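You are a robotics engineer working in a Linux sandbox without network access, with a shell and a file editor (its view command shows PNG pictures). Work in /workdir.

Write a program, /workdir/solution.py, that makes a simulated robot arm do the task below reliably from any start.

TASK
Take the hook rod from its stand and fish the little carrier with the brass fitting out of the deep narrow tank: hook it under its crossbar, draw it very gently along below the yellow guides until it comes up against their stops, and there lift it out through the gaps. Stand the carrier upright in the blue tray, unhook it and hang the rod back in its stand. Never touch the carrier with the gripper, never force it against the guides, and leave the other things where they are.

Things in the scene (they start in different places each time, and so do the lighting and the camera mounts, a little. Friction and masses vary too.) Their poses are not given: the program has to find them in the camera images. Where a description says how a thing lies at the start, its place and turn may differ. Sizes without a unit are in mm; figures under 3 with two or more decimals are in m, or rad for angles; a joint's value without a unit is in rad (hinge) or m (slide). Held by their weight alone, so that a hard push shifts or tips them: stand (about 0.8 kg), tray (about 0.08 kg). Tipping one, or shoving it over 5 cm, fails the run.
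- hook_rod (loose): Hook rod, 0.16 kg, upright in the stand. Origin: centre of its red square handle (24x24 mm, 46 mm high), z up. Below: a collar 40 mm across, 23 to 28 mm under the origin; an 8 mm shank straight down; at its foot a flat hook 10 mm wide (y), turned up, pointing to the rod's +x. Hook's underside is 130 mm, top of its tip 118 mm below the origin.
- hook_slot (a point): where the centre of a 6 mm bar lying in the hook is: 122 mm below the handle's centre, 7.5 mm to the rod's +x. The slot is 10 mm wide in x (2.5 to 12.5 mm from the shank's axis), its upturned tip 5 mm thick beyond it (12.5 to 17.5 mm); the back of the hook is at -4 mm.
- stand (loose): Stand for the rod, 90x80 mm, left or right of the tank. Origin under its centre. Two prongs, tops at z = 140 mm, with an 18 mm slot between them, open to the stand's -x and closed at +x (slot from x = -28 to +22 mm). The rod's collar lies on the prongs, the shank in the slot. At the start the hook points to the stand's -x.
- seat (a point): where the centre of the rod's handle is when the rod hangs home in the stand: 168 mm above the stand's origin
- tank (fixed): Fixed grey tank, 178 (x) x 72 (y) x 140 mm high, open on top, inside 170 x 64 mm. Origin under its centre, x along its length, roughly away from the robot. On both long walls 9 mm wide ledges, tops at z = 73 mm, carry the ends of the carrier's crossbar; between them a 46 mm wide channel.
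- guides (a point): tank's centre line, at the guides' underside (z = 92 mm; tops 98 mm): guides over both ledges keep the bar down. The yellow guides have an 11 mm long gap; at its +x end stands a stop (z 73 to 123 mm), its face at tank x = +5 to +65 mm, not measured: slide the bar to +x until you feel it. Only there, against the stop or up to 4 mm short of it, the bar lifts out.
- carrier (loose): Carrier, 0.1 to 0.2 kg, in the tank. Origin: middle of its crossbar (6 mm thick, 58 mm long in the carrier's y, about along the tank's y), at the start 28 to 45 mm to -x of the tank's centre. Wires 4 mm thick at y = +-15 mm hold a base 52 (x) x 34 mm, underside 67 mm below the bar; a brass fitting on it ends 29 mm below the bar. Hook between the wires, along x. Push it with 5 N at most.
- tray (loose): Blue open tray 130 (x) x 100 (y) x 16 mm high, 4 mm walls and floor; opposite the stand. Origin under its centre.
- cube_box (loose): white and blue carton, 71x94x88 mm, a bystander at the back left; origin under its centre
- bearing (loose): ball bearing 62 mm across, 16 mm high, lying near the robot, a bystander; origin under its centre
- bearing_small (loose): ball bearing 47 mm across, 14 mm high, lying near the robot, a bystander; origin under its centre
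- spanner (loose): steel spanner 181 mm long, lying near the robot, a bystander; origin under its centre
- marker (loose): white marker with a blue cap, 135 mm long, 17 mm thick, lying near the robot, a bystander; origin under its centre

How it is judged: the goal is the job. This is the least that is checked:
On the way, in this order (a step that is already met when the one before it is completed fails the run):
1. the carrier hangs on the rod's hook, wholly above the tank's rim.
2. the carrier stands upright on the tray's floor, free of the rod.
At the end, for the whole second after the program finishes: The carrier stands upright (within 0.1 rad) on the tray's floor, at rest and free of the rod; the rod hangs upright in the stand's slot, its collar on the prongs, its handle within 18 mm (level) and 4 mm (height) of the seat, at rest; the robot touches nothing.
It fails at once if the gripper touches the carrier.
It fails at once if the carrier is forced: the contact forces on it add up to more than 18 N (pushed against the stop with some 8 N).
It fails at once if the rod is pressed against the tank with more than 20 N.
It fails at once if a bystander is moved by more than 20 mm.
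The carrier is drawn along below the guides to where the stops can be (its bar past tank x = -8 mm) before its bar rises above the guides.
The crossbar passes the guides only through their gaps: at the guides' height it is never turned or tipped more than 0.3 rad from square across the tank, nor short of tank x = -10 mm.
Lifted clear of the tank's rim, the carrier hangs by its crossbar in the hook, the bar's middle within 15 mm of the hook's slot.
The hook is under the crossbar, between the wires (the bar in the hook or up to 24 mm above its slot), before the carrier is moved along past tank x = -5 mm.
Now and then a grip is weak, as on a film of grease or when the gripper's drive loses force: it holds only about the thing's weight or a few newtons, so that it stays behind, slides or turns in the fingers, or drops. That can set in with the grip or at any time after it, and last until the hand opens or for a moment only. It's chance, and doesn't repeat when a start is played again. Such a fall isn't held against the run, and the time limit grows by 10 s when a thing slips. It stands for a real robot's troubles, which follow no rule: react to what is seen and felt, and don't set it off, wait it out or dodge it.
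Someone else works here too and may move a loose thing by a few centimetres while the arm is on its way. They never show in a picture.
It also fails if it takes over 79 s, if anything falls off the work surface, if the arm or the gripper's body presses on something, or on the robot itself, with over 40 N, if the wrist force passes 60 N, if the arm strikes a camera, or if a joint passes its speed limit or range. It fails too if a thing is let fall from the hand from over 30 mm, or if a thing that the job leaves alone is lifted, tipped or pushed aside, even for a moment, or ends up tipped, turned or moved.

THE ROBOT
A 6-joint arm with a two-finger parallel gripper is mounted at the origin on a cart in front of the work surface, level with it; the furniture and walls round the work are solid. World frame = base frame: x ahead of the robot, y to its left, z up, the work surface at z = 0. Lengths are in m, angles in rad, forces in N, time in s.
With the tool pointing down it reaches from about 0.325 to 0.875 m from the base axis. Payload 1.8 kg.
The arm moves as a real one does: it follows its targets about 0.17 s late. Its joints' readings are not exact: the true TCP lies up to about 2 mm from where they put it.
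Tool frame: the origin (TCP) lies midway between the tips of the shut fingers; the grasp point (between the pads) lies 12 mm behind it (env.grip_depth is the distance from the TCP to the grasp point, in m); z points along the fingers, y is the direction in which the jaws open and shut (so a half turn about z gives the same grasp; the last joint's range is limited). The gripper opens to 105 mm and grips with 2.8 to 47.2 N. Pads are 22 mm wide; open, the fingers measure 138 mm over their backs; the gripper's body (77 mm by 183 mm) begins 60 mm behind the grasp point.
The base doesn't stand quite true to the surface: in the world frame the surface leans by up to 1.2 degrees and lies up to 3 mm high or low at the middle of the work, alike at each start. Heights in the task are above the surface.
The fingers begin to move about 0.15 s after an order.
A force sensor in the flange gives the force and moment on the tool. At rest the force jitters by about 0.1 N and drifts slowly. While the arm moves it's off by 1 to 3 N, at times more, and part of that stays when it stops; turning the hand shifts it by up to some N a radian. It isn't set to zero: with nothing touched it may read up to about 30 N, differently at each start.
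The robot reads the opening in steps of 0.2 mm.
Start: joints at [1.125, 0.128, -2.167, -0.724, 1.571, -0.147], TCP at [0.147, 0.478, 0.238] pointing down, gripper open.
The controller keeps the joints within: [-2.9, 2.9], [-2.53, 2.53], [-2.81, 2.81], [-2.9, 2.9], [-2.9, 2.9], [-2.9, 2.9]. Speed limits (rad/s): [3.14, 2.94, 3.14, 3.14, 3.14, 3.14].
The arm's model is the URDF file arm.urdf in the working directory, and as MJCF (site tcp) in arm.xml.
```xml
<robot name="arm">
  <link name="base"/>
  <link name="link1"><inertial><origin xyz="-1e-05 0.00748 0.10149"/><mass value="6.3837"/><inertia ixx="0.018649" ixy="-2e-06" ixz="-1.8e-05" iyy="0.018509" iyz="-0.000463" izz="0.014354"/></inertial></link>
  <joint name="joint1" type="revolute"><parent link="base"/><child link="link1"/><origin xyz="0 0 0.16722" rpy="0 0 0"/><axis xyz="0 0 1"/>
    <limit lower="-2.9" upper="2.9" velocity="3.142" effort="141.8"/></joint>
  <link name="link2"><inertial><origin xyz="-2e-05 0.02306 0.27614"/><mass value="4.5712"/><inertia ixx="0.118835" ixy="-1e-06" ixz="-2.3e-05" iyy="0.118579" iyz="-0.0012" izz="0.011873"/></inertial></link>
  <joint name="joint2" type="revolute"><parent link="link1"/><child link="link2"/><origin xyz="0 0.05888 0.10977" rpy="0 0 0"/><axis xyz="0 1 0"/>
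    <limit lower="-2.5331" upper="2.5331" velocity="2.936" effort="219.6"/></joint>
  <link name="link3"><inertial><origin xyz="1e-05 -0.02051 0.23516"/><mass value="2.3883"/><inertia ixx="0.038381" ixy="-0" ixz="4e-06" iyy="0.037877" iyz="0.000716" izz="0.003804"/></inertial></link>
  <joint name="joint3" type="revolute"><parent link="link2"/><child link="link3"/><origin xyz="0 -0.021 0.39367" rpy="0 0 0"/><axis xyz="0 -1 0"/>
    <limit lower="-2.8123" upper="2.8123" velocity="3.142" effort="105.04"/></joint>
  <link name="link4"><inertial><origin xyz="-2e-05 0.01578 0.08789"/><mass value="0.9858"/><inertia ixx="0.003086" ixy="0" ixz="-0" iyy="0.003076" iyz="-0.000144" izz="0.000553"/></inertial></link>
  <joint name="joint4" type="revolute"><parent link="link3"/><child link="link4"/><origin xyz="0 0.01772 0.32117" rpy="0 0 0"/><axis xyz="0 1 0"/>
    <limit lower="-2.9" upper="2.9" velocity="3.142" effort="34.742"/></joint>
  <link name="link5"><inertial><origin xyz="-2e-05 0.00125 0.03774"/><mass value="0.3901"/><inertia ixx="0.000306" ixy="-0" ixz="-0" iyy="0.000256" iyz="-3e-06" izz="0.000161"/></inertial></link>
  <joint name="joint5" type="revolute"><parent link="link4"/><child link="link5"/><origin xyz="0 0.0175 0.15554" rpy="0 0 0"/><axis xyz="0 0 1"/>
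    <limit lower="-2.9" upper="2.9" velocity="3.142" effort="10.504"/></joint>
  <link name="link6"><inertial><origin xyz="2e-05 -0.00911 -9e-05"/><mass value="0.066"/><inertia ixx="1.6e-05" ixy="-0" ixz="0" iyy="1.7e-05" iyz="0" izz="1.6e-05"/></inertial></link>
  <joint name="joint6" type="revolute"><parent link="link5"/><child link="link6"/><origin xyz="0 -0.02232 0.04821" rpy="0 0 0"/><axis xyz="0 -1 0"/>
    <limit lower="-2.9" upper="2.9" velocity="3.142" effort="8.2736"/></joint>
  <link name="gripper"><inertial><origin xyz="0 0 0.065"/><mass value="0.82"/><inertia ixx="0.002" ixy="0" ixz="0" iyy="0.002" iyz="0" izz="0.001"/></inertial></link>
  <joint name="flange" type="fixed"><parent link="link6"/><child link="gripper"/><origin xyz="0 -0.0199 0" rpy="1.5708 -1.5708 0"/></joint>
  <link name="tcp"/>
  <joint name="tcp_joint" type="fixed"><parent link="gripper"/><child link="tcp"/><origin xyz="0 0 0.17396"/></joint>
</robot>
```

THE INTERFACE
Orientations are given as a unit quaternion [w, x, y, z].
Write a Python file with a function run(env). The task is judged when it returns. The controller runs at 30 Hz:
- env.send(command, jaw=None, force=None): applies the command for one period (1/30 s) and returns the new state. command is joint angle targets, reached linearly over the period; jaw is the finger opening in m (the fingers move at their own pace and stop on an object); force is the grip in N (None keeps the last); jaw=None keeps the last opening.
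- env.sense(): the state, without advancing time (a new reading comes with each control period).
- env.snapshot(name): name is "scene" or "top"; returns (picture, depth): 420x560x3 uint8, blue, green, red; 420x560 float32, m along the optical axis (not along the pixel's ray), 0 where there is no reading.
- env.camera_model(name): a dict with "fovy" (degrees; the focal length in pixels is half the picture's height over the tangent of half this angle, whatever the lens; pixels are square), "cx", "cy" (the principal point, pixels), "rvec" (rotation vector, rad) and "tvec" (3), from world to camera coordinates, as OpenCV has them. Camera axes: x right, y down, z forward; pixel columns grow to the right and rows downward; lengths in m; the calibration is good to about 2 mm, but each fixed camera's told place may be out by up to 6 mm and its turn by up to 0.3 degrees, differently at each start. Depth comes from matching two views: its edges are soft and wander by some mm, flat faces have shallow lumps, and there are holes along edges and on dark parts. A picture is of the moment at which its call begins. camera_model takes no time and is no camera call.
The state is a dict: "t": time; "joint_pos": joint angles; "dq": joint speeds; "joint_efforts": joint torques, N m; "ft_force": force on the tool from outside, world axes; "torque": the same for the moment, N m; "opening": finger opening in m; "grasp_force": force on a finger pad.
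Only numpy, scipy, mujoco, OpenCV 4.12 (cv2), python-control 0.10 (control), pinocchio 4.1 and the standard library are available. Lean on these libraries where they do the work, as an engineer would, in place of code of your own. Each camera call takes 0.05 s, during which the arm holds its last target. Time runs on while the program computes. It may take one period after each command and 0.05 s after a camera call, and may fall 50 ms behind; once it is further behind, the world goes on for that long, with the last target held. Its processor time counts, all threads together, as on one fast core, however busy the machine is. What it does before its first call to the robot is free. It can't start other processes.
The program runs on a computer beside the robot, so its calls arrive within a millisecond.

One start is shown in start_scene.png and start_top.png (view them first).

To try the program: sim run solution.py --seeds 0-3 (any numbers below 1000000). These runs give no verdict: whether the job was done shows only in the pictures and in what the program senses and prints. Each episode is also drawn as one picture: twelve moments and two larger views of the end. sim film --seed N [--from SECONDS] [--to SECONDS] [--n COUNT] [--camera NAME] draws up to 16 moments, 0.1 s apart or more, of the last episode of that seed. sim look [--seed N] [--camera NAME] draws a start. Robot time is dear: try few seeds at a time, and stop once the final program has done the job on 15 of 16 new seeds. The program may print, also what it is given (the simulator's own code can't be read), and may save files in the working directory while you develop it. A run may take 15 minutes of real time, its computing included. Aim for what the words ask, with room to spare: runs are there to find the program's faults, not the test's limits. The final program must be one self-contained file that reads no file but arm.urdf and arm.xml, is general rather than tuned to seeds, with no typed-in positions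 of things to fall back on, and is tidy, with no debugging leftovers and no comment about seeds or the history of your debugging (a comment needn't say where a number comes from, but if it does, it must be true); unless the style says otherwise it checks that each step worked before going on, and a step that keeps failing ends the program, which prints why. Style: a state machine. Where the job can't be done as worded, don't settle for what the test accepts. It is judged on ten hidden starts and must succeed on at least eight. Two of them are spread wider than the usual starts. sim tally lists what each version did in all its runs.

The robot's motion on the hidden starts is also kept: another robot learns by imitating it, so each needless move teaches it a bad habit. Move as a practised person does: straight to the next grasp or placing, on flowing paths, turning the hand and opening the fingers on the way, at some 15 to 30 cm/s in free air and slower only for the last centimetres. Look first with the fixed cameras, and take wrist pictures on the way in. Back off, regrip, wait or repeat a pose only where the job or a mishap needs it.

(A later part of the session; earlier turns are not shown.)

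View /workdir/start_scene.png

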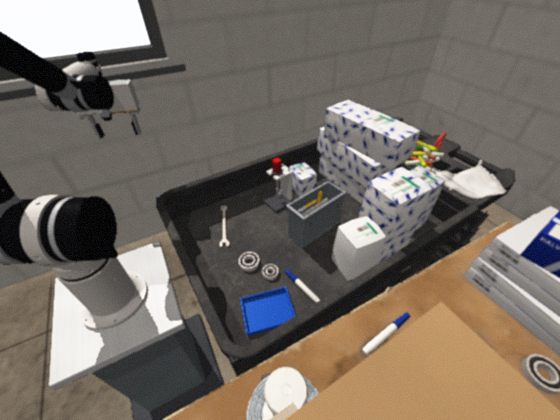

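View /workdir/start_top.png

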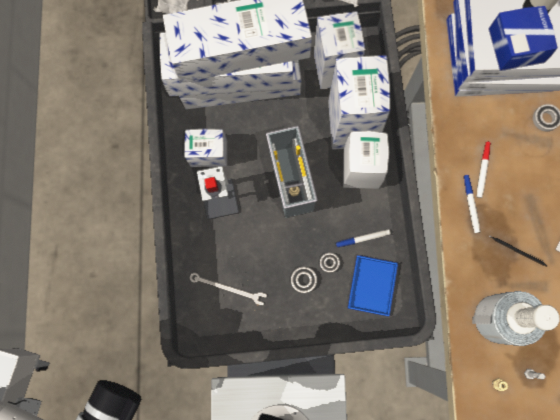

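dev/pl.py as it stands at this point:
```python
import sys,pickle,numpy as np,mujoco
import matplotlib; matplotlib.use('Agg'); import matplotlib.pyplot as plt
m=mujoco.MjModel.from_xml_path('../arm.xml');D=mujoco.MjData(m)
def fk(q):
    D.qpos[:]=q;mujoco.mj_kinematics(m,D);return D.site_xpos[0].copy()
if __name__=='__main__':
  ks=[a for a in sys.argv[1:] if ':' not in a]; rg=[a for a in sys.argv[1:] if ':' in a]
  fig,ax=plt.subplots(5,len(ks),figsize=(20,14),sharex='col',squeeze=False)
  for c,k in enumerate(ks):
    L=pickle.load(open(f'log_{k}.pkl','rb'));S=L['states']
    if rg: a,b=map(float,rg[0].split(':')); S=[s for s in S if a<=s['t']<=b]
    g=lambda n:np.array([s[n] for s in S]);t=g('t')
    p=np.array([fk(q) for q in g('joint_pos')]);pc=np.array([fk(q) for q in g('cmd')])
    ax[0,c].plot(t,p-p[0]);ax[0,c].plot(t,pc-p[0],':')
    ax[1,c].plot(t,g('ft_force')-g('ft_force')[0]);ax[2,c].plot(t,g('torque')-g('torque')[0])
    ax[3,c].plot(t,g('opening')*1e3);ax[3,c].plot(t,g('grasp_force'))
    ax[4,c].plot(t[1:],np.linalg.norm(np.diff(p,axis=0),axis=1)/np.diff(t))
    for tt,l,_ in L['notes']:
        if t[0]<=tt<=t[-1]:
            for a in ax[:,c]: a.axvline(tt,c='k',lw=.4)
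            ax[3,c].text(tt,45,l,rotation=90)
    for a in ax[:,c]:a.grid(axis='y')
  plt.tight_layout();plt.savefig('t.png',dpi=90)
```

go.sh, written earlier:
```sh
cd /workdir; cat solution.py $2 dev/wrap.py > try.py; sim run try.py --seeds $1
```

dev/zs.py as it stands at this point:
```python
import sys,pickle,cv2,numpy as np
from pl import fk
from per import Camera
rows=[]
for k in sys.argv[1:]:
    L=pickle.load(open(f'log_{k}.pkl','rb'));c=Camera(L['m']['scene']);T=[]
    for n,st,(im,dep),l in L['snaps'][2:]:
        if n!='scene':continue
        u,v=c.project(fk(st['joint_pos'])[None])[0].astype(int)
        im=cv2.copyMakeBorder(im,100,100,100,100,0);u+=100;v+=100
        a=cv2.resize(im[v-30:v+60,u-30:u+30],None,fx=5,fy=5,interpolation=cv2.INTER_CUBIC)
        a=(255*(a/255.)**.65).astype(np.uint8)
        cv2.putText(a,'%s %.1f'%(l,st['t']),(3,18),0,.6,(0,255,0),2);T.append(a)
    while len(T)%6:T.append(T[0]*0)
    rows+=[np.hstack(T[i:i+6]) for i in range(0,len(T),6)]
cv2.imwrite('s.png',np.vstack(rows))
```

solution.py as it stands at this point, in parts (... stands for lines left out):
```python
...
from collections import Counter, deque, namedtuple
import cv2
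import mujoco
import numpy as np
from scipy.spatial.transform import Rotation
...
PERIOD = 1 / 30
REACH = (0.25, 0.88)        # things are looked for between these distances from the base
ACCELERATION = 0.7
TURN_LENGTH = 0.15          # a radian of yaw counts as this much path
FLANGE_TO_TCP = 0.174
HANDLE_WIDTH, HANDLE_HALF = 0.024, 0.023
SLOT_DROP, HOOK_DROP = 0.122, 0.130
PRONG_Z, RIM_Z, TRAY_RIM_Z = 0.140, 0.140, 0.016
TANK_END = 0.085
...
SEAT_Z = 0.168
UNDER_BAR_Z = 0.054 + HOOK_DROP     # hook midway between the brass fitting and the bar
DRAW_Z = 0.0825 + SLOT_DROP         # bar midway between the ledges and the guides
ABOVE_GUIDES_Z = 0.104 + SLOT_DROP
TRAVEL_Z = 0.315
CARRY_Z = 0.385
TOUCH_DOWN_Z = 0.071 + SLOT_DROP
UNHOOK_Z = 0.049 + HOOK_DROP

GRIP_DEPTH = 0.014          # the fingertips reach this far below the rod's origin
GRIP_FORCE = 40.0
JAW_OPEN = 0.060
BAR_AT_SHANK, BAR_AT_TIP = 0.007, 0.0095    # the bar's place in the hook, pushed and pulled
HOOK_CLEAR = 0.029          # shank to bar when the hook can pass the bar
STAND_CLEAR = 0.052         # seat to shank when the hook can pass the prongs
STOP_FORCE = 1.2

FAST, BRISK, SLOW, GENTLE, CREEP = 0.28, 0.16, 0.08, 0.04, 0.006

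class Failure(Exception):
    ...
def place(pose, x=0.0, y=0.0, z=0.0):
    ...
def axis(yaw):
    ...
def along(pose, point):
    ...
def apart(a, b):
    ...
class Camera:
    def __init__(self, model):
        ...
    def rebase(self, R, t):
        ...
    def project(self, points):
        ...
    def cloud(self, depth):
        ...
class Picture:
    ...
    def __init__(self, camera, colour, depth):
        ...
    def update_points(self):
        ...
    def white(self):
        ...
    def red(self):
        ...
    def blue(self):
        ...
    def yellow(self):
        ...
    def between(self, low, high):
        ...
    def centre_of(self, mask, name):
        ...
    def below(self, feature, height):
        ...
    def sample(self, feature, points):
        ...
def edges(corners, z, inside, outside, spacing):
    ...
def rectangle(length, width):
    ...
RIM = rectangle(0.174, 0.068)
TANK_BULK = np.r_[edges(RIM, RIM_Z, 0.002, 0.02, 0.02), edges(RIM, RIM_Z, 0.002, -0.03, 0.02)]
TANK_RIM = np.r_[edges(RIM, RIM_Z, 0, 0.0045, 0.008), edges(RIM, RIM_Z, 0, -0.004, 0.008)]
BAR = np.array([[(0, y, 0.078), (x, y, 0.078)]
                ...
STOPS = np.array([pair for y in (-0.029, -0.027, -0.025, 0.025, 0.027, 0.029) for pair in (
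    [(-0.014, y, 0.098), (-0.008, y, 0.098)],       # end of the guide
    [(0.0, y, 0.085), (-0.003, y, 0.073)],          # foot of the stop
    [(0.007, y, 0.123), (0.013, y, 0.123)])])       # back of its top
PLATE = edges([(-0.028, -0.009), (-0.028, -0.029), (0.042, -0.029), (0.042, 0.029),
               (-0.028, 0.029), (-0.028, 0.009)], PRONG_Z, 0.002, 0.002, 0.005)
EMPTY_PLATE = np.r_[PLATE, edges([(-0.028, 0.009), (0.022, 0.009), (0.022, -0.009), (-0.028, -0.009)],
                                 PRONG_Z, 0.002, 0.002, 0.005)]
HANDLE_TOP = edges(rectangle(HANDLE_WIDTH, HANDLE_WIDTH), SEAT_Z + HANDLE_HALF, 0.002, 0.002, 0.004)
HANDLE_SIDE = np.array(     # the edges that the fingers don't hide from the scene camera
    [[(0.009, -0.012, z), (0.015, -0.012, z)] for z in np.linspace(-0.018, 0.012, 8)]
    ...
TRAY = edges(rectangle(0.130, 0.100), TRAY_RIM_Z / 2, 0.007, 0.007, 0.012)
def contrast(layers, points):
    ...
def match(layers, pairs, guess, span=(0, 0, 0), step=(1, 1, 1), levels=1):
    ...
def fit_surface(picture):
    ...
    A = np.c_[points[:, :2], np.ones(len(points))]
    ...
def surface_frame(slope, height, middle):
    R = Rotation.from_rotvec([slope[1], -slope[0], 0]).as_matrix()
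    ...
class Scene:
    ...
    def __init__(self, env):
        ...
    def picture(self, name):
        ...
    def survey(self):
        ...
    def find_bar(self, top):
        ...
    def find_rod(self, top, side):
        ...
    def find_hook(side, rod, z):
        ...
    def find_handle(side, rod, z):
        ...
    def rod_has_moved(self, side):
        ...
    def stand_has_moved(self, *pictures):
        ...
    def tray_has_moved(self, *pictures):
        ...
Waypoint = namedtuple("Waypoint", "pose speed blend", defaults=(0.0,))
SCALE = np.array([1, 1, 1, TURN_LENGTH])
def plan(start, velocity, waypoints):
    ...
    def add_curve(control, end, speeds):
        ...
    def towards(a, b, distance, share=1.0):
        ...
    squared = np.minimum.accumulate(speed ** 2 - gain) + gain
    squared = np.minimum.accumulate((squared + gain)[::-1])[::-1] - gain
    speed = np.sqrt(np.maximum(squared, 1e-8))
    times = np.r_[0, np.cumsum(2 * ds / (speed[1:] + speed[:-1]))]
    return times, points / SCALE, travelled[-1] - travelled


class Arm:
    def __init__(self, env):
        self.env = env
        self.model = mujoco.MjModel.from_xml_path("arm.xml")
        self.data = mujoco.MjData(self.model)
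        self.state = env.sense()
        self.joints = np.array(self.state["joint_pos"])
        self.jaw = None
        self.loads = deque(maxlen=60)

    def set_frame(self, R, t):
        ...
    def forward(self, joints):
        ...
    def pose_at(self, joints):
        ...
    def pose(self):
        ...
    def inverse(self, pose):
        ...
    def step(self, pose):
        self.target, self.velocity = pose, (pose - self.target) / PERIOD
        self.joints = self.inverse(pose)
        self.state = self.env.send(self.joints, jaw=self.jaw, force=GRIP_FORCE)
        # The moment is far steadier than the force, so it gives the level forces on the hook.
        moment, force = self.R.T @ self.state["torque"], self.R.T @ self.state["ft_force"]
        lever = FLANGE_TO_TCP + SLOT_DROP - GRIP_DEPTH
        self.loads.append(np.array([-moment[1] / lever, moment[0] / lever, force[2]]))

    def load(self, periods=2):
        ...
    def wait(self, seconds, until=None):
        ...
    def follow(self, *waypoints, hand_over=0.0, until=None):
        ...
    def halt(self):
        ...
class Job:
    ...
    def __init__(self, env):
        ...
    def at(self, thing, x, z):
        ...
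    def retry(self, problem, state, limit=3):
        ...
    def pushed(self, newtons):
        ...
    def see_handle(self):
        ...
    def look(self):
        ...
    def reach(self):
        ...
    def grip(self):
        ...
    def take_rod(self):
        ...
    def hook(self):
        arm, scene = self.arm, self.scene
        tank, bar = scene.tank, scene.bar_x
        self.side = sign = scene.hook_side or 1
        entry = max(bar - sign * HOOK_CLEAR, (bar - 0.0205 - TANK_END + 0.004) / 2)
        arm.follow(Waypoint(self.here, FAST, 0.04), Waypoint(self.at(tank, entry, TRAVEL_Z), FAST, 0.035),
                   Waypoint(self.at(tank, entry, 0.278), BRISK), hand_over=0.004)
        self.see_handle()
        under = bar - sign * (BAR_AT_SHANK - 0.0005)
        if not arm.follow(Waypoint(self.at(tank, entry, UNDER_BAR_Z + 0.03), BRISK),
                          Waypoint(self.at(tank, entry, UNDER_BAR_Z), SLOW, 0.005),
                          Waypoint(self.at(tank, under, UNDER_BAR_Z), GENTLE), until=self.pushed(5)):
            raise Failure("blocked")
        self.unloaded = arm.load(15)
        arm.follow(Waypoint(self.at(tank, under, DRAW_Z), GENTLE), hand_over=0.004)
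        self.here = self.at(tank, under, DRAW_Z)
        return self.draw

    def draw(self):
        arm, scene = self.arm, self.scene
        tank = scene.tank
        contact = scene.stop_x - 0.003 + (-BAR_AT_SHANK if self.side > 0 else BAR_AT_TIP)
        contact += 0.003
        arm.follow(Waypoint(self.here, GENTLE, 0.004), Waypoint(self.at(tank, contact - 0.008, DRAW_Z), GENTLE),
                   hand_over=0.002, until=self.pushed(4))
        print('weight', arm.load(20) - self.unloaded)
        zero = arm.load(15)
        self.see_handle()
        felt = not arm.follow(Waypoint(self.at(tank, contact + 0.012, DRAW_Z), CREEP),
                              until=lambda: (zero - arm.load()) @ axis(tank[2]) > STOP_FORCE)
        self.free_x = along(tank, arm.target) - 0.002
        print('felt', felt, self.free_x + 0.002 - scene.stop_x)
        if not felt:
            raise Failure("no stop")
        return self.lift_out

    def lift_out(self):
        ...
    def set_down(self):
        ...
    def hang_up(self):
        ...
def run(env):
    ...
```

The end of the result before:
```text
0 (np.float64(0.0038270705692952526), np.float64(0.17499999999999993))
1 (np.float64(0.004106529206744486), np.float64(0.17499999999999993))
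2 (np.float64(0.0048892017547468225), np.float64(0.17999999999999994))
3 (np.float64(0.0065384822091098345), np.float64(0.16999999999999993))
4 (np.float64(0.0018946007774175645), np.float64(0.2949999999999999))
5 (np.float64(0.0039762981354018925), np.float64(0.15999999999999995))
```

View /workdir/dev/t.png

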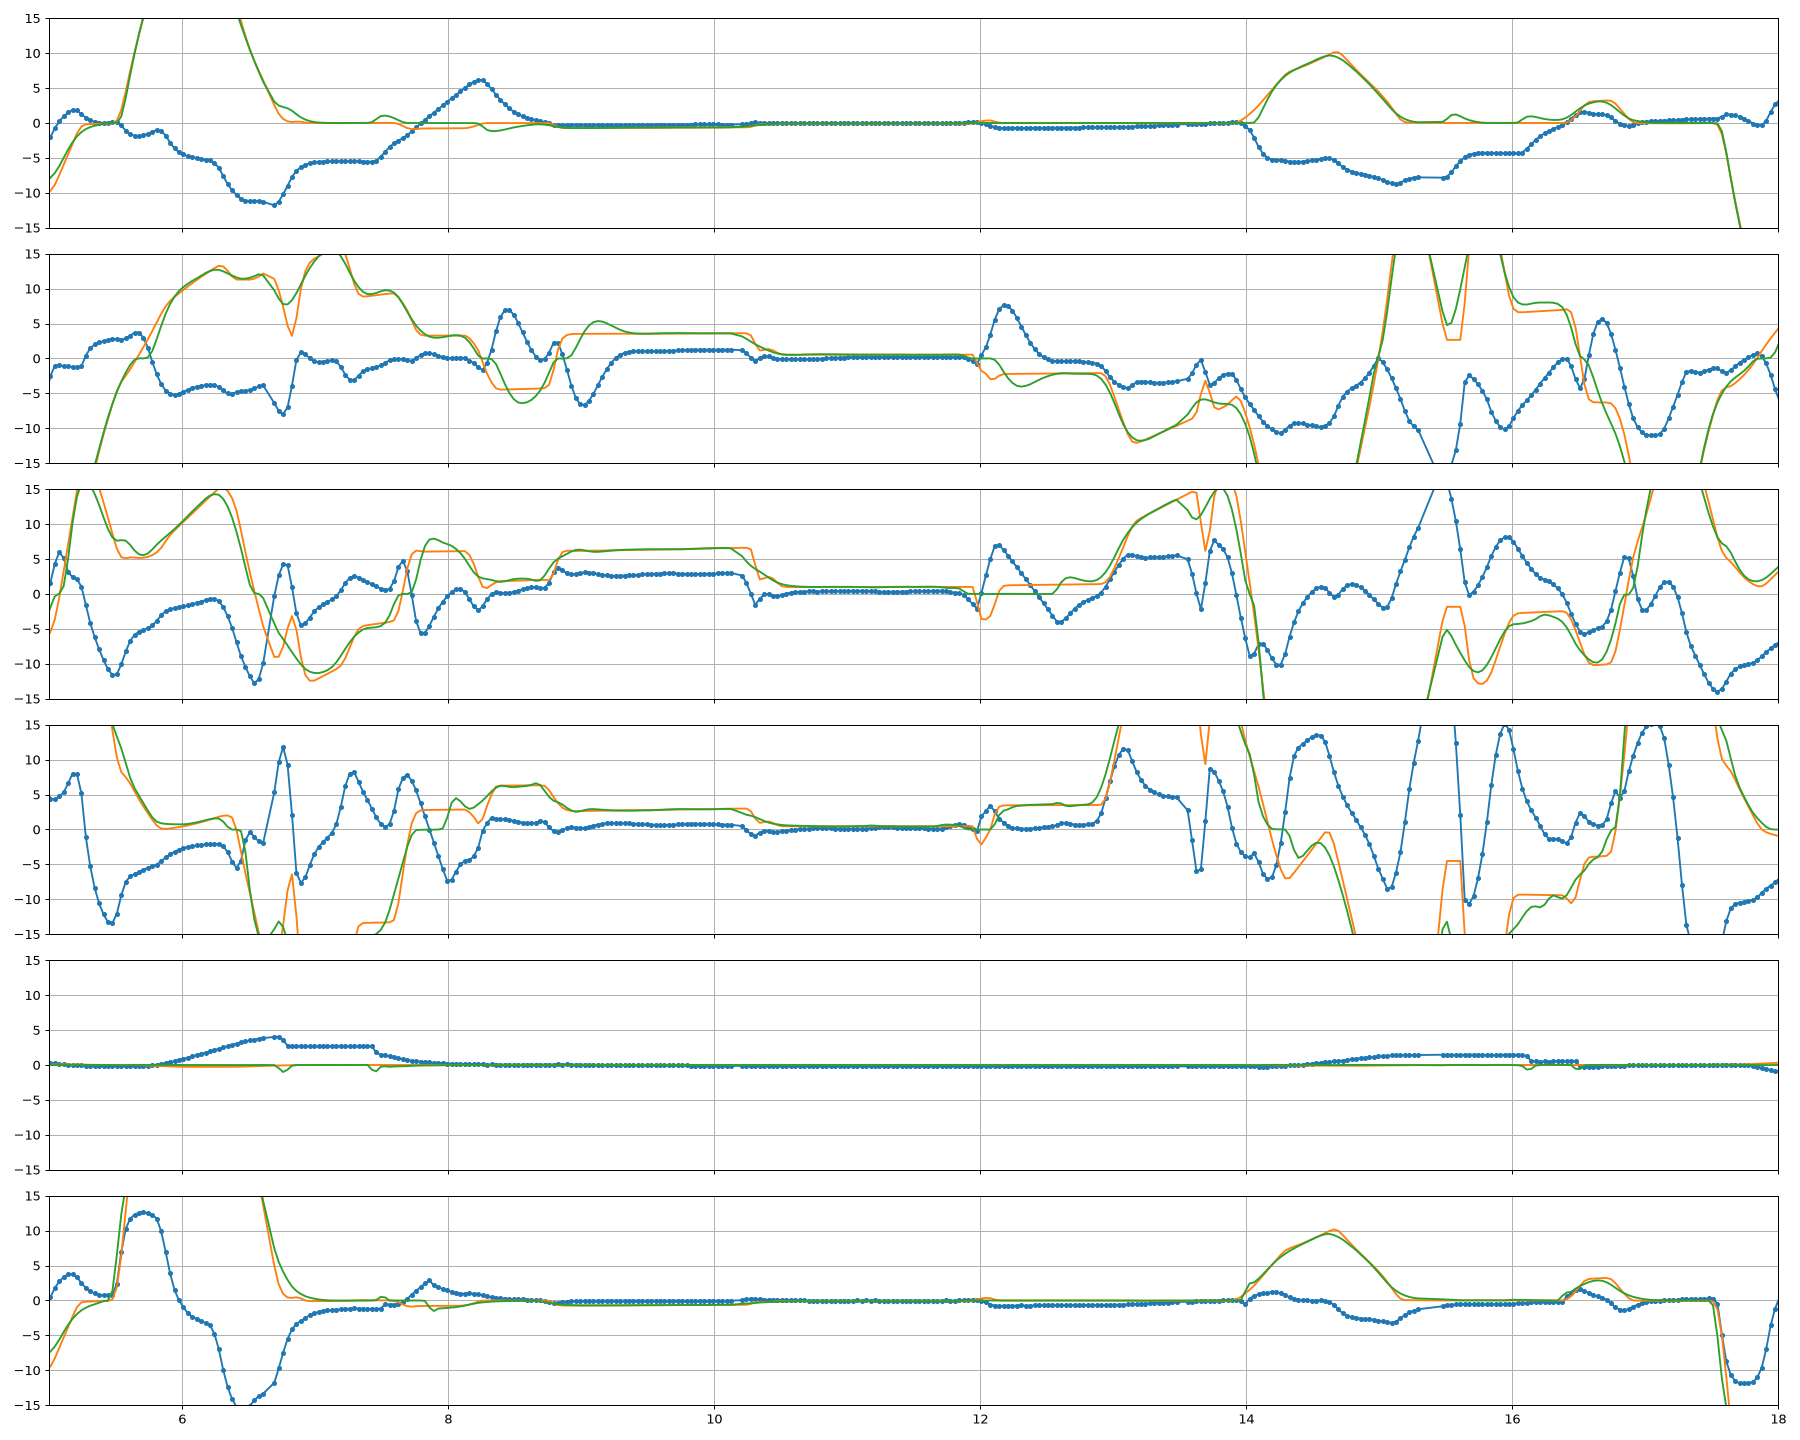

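```bash
cd /workdir/dev; which gcc cc; python -c "import numba"; cat > fit.py <<'E'
import pickle,numpy as np
from pl import plt
from scipy.optimize import least_squares
H=1/300
def data(k):
    S=pickle.load(open(f'log_{k}.pkl','rb'))['states'];g=lambda n:np.array([s[n] for s in S]);t=g('t');q=g('joint_pos');c=g('cmd')
    tt=np.c_[t-1/30+1e-6,t].ravel();cc=np.stack([np.r_[c[:1],c[:-1]],c],1).reshape(-1,6)
    T=np.arange(t[0],t[-1],H);return t,q,T,np.array([np.interp(T,tt,x) for x in cc.T]).T,g('joint_efforts')
def sim(P,T,c):
    # P: (n,7) delay, filter, damping time, 1/Ti, friction, inertia, leak
    d,tf,td,ki,fc,I,cl=P.T
    R=np.array([np.interp(T-x,T,c) for x in d]).T
    r=R[0].copy();q=r.copy();v=0*q;z=0*q;out=np.empty_like(R)
    for i in range(len(T)):
        r+=(R[i]-r)*H/(tf+H);e=r-q
        z+=ki*np.clip(e,-cl,cl)*H
        m=I*v/H+e+z
        v=np.sign(m)*np.maximum(abs(m)-fc,0)/(I/H+td);q=q+v*H;out[i]=q
    return out
if __name__=='__main__':
  Ds=[data(k) for k in (20246,26847)]
  fig,ax=plt.subplots(4,1,figsize=(20,14),sharex=True);Ps=[]
  for j in range(4):
    def res(X):
        o=[]
        for t,q,T,c,_ in Ds:
            s=sim(np.exp(X),T,c[:,j]);o.append(np.array([np.interp(t,T,x) for x in s.T])-q[:,j])
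        return np.hstack(o)*1e3
    def jac(x):
        r=res(np.r_[x[None],x+.02*np.eye(7)]);return ((r[1:]-r[0])/.02).T
    o=least_squares(lambda x:res(x[None])[0],np.log([.07,.07,.04,4,.005,.0005,.01]),jac,max_nfev=25,loss='soft_l1');p=np.exp(o.x);print(j,p.round(4),o.fun.std());Ps.append(p)
    t,q,T,c,_=Ds[1];cd=np.interp(t-.16,T,c[:,j]);ax[j].plot(t,(q[:,j]-cd)*1e3);ax[j].plot(t,(np.interp(t,T,sim(p[None],T,c[:,j])[:,0])-cd)*1e3);ax[j].grid()
  np.save('P.npy',Ps);plt.tight_layout();plt.savefig('t.png',dpi=90)
E
time python fit.py
```

View /workdir/dev/t.png

```text
0 [5.890e-02 1.110e-01 2.300e-03 1.742e+00 5.200e-03 4.000e-04 2.100e-03] 2.024756200754077
1 [6.6300e-02 1.0490e-01 1.8900e-02 5.3728e+00 5.8000e-03 4.0000e-04
 6.8000e-03] 3.339274732141968
2 [7.4000e-03 1.7610e-01 3.2000e-02 5.5709e+00 7.5000e-03 1.8000e-03
 1.3400e-02] 3.1310643111228345
3 [4.460e-02 1.098e-01 1.650e-02 8.288e-01 3.300e-03 4.000e-04 5.800e-03] 2.987637630497573
which: no gcc in (/usr/local/sbin:/usr/local/bin:/usr/sbin:/usr/bin:/sbin:/bin)
which: no cc in (/usr/local/sbin:/usr/local/bin:/usr/sbin:/usr/bin:/sbin:/bin)
Traceback (most recent call last):
  File "<string>", line 1, in <module>
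    import numba
ModuleNotFoundError: No module named 'numba'

real	0m35.751s
user	0m36.203s
sys	0m0.100s
```

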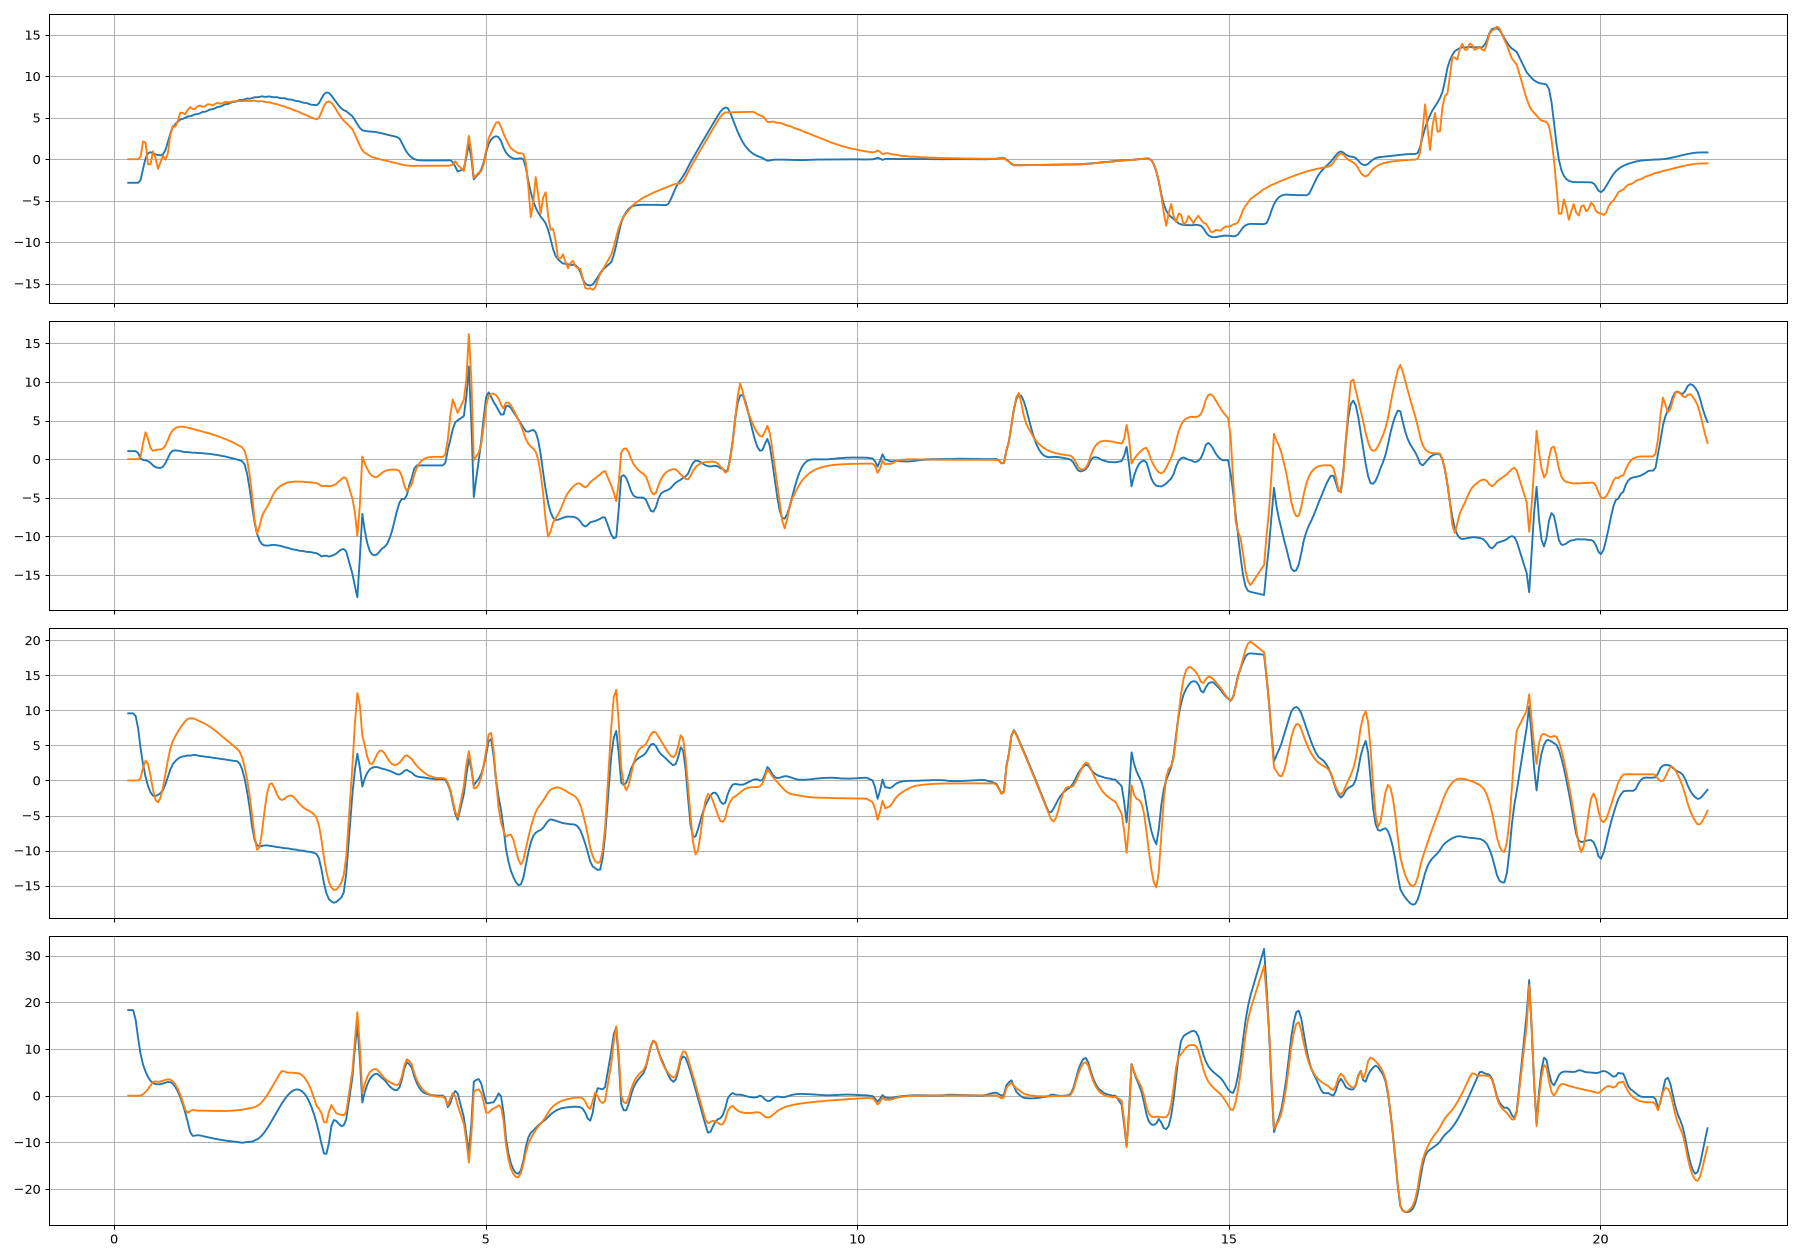

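```bash
cd /workdir/dev; cat > fit2.py <<'E'
from fit import *
def sim2(P,T,c):
    # P (n,16): delay, filter, td, I, gate, ki, clip, fc x6
    d,tf,td,I,gate,ki,cl=(x[:,None] for x in P.T[:7]);fc=P[:,7:13]
    R=np.array([[np.interp(T-x,T,cj) for cj in c.T] for x in d[:,0]]).transpose(2,0,1)
    r=R[0].copy();q=r.copy();v=0*q;z=0*q;out=np.empty_like(R)
    for i in range(len(T)):
        rv=(R[i]-r)/(tf+H);r+=rv*H;e=r-q
        g=np.clip((gate-abs(rv).max(1,keepdims=True))/.06+.5,0,1)
        z+=g*ki*np.clip(e,-cl,cl)*H
        m=I*v/H+e+z
        v=np.sign(m)*np.maximum(abs(m)-fc,0)/(I/H+td);q=q+v*H;out[i]=q
    return out
if __name__=='__main__':
    Ds=[data(k) for k in (20246,26847)]
    def res(X):
        o=[]
        for t,q,T,c,_ in Ds:
            s=sim2(np.exp(X),T,c)[np.clip(np.round((t-T[0])/H).astype(int),0,len(T)-1)];o.append((s-q[:,None]).transpose(1,0,2)[:,30:].reshape(len(X),-1))
        return np.hstack(o)*1e3
    def jac(x):
        r=res(np.r_[x[None],x+.02*np.eye(13)]);return ((r[1:]-r[0])/.02).T
    o=least_squares(lambda x:res(x[None])[0],np.log([.06,.07,.03,.0005,.3,5,.02,.005,.006,.006,.005,.004,.003]),jac,max_nfev=30,loss='soft_l1');p=np.exp(o.x);np.set_printoptions(suppress=True);print(p.round(4),o.fun.reshape(-1,6).std(0))
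    fig,ax=plt.subplots(5,1,figsize=(20,14),sharex=True)
    t,q,T,c,_=Ds[1];s=sim2(p[None],T,c)[:,0]
    for j in range(5):
        cd=np.interp(t-.16,T,c[:,j]);ax[j].plot(t,(q[:,j]-cd)*1e3);ax[j].plot(t,(np.interp(t,T,s[:,j])-cd)*1e3);ax[j].grid()
    np.save('P.npy',p);plt.tight_layout();plt.savefig('t.png',dpi=90)
E
time python fit2.py
```

View /workdir/dev/t.png

```text
[0.0684 0.0936 0.0026 0.     0.2935 5.5053 0.0075 0.0067 0.0069 0.0063
 0.0059 0.0035 0.0021] [1.00580081 2.57581814 0.80153388 1.05375261 0.41434306 0.5668962 ]

real	0m17.677s
user	0m23.826s
sys	0m0.104s
```

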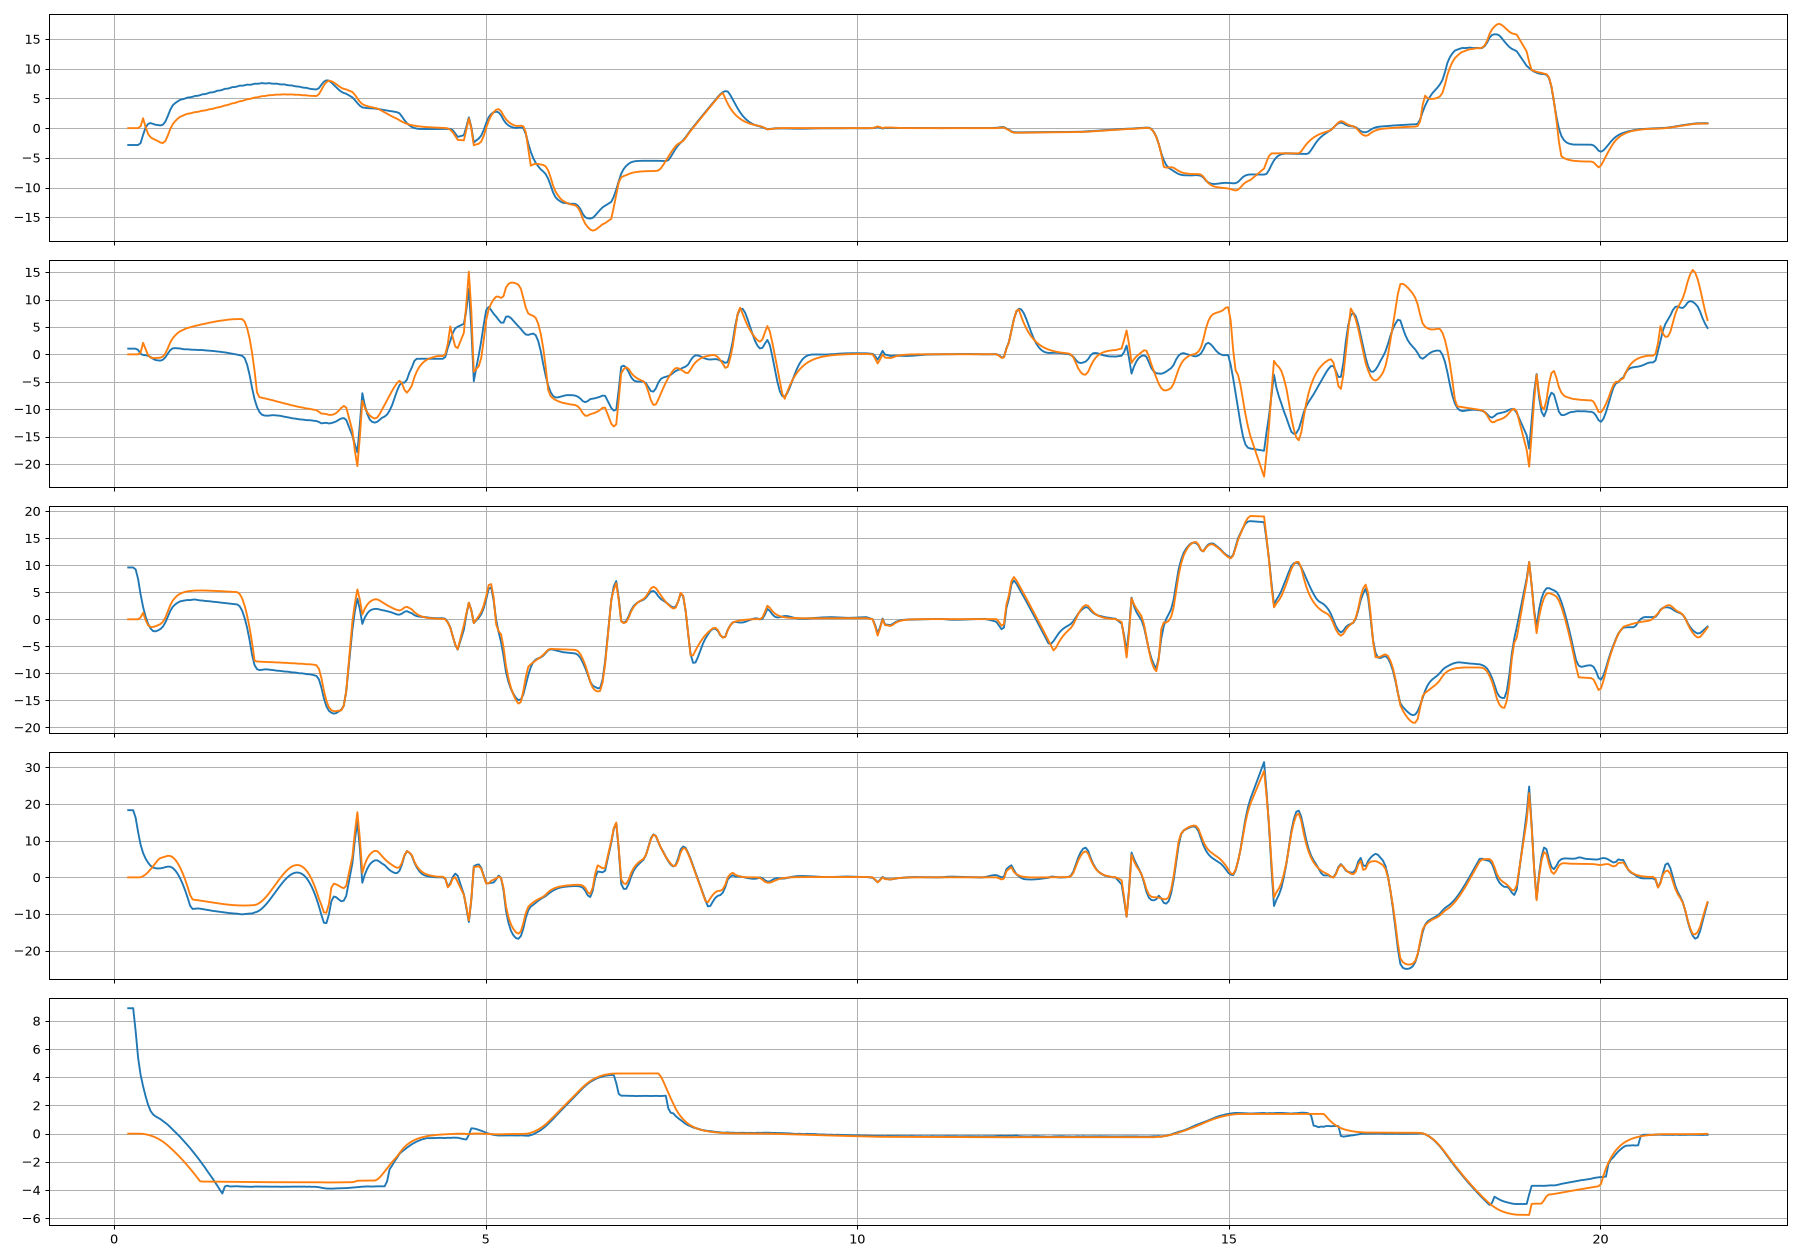

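```bash
cd /workdir/dev; cat > ff.py <<'E'
from fit2 import *
from pl import m,D,mujoco
def hook(q):
    D.qpos[:]=q;mujoco.mj_kinematics(m,D);return D.site_xpos[0]+.108*D.site_xmat[0].reshape(3,3)[:,2]
p=np.load('P.npy')
fig,ax=plt.subplots(4,1,figsize=(20,14),sharex=True)
t,q,T,c,_=data(26847)
cs=np.array([np.interp(t,T,x) for x in c.T]).T
def comp(gain,delta):
    F=np.array([6.5,6.5,6.3,5.9,3.5,2.1])*1e-3*gain;s=np.zeros(6);z=np.zeros(6);o=[];prev=cs[0];sp=np.zeros(6)
    for x in cs:
        d=x-prev;prev=x;s=np.clip(s+d/delta,-1,1);ff=F*s-z
        if abs(d).max()*30<.29: z=z+5.5/30*np.clip(ff,-.0075,.0075)
        o.append(x+ff)
    o=np.array(o);return np.array([np.interp(T,t,x) for x in o.T]).T
p0=p.copy();p0[7:]=0;p0[5]=0
c0=comp(0,1);ideal=np.array([hook(x) for x in sim2(p0[None],T,c0)[::10,0]])
for a,(g,dl) in zip(ax,((0,1),(.9,.0004),(.9,.001),(.9,.002))):
    e=(np.array([hook(x) for x in sim2(p[None],T,comp(g,dl))[::10,0]])-ideal)*1e3
    a.plot(T[::10],e);a.grid();a.set_ylim(-8,8);print(e.std(0))
plt.tight_layout();plt.savefig('t.png',dpi=80)
E
python ff.py
```

View /workdir/dev/t.png

```text
[2.43371076 2.16799142 3.07431036]
[0.94129471 0.81761103 0.99876025]
[0.80781012 0.59574458 0.93831701]
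[0.707981   0.75092579 0.88652927]
```

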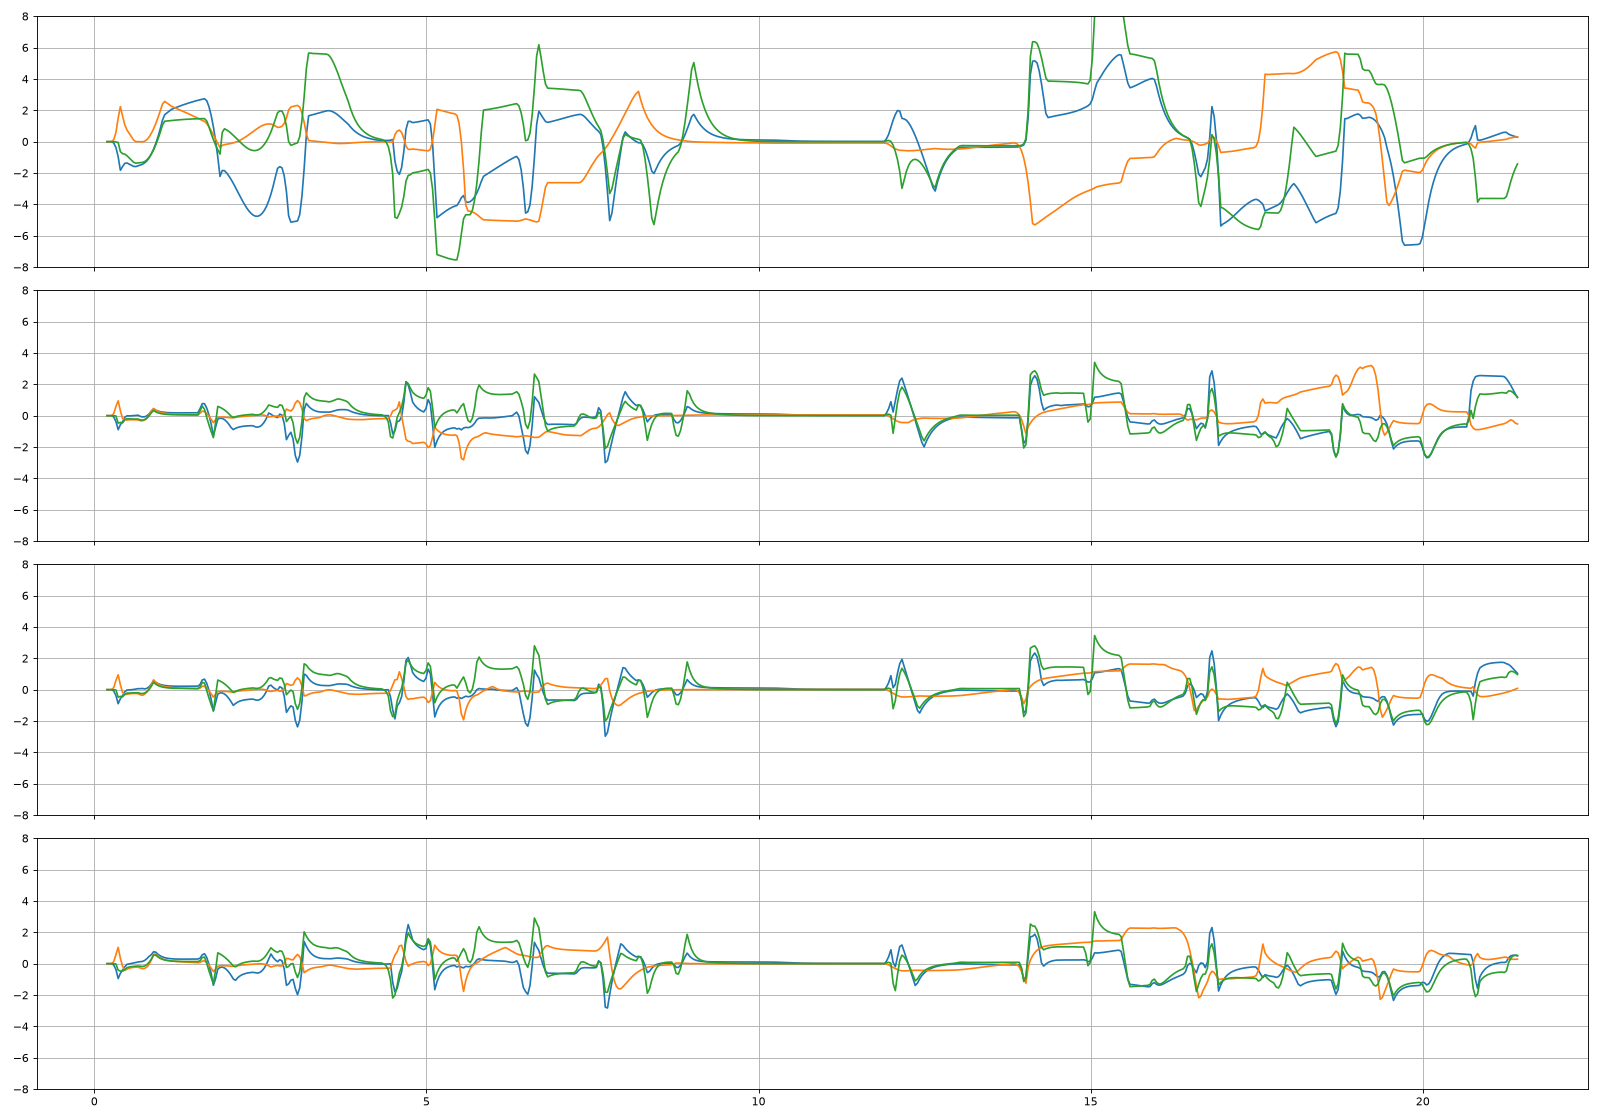

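```bash
cd /workdir; python - <<'E'
s=open('solution.py').read()
s=s.replace('''class Arm:
    def __init__''','''class Stiction:
    """Feed-forward against joint friction. A joint that reverses sticks until it is some mrad behind,
    and the controller's integrator takes that up only slowly, and only while the arm moves slowly."""
    LAG = np.array([5.6, 5.6, 5.4, 5.0, 3.0, 1.8]) * 1e-3
    SWING, RATE, CLIP, SLOW = 0.0015, 5.5, 0.0075, 0.29

    def __init__(self):
        self.direction, self.integral = np.zeros(6), np.zeros(6)

    def lead(self, move):
        self.direction = np.clip(self.direction + move / self.SWING, -1, 1)
        lead = self.LAG * self.direction - self.integral
        if np.abs(move).max() < self.SLOW * PERIOD:
            self.integral += self.RATE * PERIOD * np.clip(lead, -self.CLIP, self.CLIP)
        return lead


class Arm:
    def __init__''')
s=s.replace('''        self.jaw = None
''','''        self.jaw = None
        self.stiction = Stiction()
''')
s=s.replace('''        self.joints = self.inverse(pose)
        self.state = self.env.send(self.joints, jaw''','''        before, self.joints = self.joints, self.inverse(pose)
        command = self.joints + self.stiction.lead(self.joints - before)
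        self.state = self.env.send(command, jaw''')
s=s.replace("BAR_AT_SHANK, BAR_AT_TIP = 0.007,","BAR_AT_SHANK, BAR_AT_TIP = 0.0055,").replace("        contact += 0.003\n","").replace("(BAR_AT_SHANK - 0.0005)","0.0065")
open('solution.py','w').write(s)
E
sh dev/go.sh 2-7
```

```text
seed 2: ran (22.28 s, 0.07 s of it while the program computed)
  peaks (forces smoothed over 0.04 s; joint_speed as a share of its limit): {'wrist_N': 4.59, 'joint_speed': 0.38}; upsets: ['tray was moved 19 mm at 15.1 s']
  printed:
    [ 0.6186 -0.0118  0.2875] [ 0.5274  0.1549 -0.28  ] [ 0.5278  0.1543 -0.28  ] [ 0.4294 -0.1216 -0.3   ] -0.036000000000000046 0.04650000000000001 1
    3.5 handle [0.     0.0005] 1
    3.9 handle [0.0005 0.    ] 1
    6.0 handle [0.0005 0.    ] 1
    weight [-0.0502  0.0244 -1.7974]
    9.8 handle [-0.0015 -0.0015] None
    felt True -0.010430917027301999
    12.6 handle [-0.0005 -0.0015] 1
    14.5 handle [ 0.001 -0.001] 1
    tray [ 0.0038 -0.0012  0.    ] 0.6951950788497925 0.6755457520484924
    stand [-0.0005  0.0001  0.    ] 0.3642522096633911 0.36301353573799133
    18.4 handle [-0.0005  0.    ] None
    stand [0.0069 0.0022 0.15  ] 0.20696347951889038 0.1927184760570526
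    log 15408
seed 3: ran (22.8 s, 0.05 s of it while the program computed)
  peaks (forces smoothed over 0.04 s; joint_speed as a share of its limit): {'wrist_N': 5.27, 'joint_speed': 0.36}; upsets: ['tray was moved 25 mm at 1.7 s']
  printed:
    [ 0.5385  0.0059 -0.1375] [ 0.4436 -0.1866  0.055 ] [ 0.4401 -0.1863  0.055 ] [ 0.4469  0.1407 -0.225 ] -0.027499375130197512 0.045 1
    4.3 handle [-0.0005  0.    ] 1
    4.7 handle [0. 0.] 1
    6.7 handle [ 0.0005 -0.0035] 1
    weight [-0.0453 -0.0236 -1.9961]
    10.2 handle [ 0.0005 -0.003 ] None
    felt True -0.009586126700274061
    13.3 handle [ 0.    -0.004] 1
    15.0 handle [ 0.0015 -0.0035] 1
    tray [-0.0129  0.0153  0.    ] 0.6958481669425964 0.06398966908454895
    stand [0.0005 0.     0.    ] 0.3078920841217041 0.30196359753608704
    18.8 handle [ 0.0005 -0.0005] 1
    stand [ 0.0017  0.0066 -0.025 ] 0.1496262103319168 0.12145426869392395
    log 24696
seed 4: ran (1.45 s, 0.05 s of it while the program computed)
  peaks (forces smoothed over 0.04 s; joint_speed as a share of its limit): {'wrist_N': 0.01, 'joint_speed': 0.0}
  printed:
    Stopped in state look: the carrier's crossbar is not in sight.
    log 24074
seed 5: ran (23.78 s, 0.07 s of it while the program computed)
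  peaks (forces smoothed over 0.04 s; joint_speed as a share of its limit): {'wrist_N': 4.56, 'joint_speed': 0.3}
  printed:
    [ 0.6314 -0.0331 -0.075 ] [ 0.5115 -0.2349 -0.16  ] [ 0.5147 -0.2339 -0.16  ] [ 0.506   0.1835 -0.3   ] -0.039000000000000035 0.03599999999999992 1
    4.6 handle [0.0005 0.    ] 1
    5.0 handle [ 0.     -0.0005] 1
    7.0 handle [0.     0.0005] 1
    weight [ 0.0125  0.0267 -1.6179]
    10.6 handle [-0.0005  0.    ] None
    felt True -0.008855968332153318
    13.8 handle [-0.0005  0.0015] None
    15.7 handle [-0.0015  0.001 ] 1
    tray [-0.0012 -0.0038  0.    ] 1.0550814867019653 0.991315484046936
    stand [0. 0. 0.] 0.48356401920318604 0.48356401920318604
    19.9 handle [0.0005 0.    ] 1
    stand [ 0.    -0.003  0.025] 0.3460334539413452 0.3300648033618927
    log 24388
seed 6: ran (21.41 s, 0.06 s of it while the program computed)
  peaks (forces smoothed over 0.04 s; joint_speed as a share of its limit): {'wrist_N': 4.81, 'joint_speed': 0.32}
  printed:
    [ 0.577  -0.0014 -0.275 ] [ 0.48    0.1416 -0.0775] [ 0.4762  0.1399 -0.0775] [ 0.4912 -0.1647 -0.15  ] -0.04300000000000003 0.018000000000000075 1
    3.4 handle [ 0.0005 -0.001 ] 1
    3.8 handle [ 0.    -0.001] 1
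    5.5 handle [0.0005 0.    ] None
    weight [-0.1086 -0.0069 -1.7304]
    8.8 handle [-0.001  -0.0005] None
    felt True -0.008754687179979742
    12.1 handle [-0.0005 -0.0005] None
    13.8 handle [0.0005 0.001 ] 1
    tray [0. 0. 0.] 0.7744863033294678 0.7744863033294678
    stand [-0.0015  0.0001  0.    ] 0.3090865910053253 0.30816638469696045
    17.5 handle [ 0.    -0.001] None
    stand [ 0.0033 -0.0027  0.025 ] 0.1802225112915039 0.17294877767562866
    log 52413
seed 7: ran (22.88 s)
  peaks (forces smoothed over 0.04 s; joint_speed as a share of its limit): {'wrist_N': 4.81, 'joint_speed': 0.34}
  printed:
    [0.5228 0.0251 0.3   ] [ 0.4477 -0.138  -0.1925] [ 0.4467 -0.1383 -0.1925] [0.4699 0.1443 0.225 ] -0.04050062486980255 0.05400000000000001 1
    4.2 handle [0.002  0.0005] 1
    4.5 handle [0. 0.] 1
    6.3 handle [-0.0005  0.002 ] 1
    weight [-0.0654 -0.0167 -1.9582]
    10.4 handle [-0.0025  0.002 ] None
    felt True -0.007567664893878917
    13.8 handle [-0.002  0.002] 1
    15.3 handle [-0.0015  0.002 ] 1
    tray [-0.003  -0.0048  0.    ] 0.5831025838851929 0.529483437538147
    stand [-0.0001 -0.0005 -0.025 ] 0.34362536668777466 0.33035004138946533
    18.9 handle [-0.001   0.0005] 1
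    stand [-0.0017 -0.0007 -0.025 ] 0.22525149583816528 0.21934574842453003
    log 48503
seed 2 drawn, picture: /workdir/pics/film_16_2.png
seed 3 drawn, picture: /workdir/pics/film_16_3.png
seed 5 drawn, picture: /workdir/pics/film_16_5.png
seed 6 drawn, picture: /workdir/pics/film_16_6.png
seed 7 drawn, picture: /workdir/pics/film_16_7.png
6 run
```

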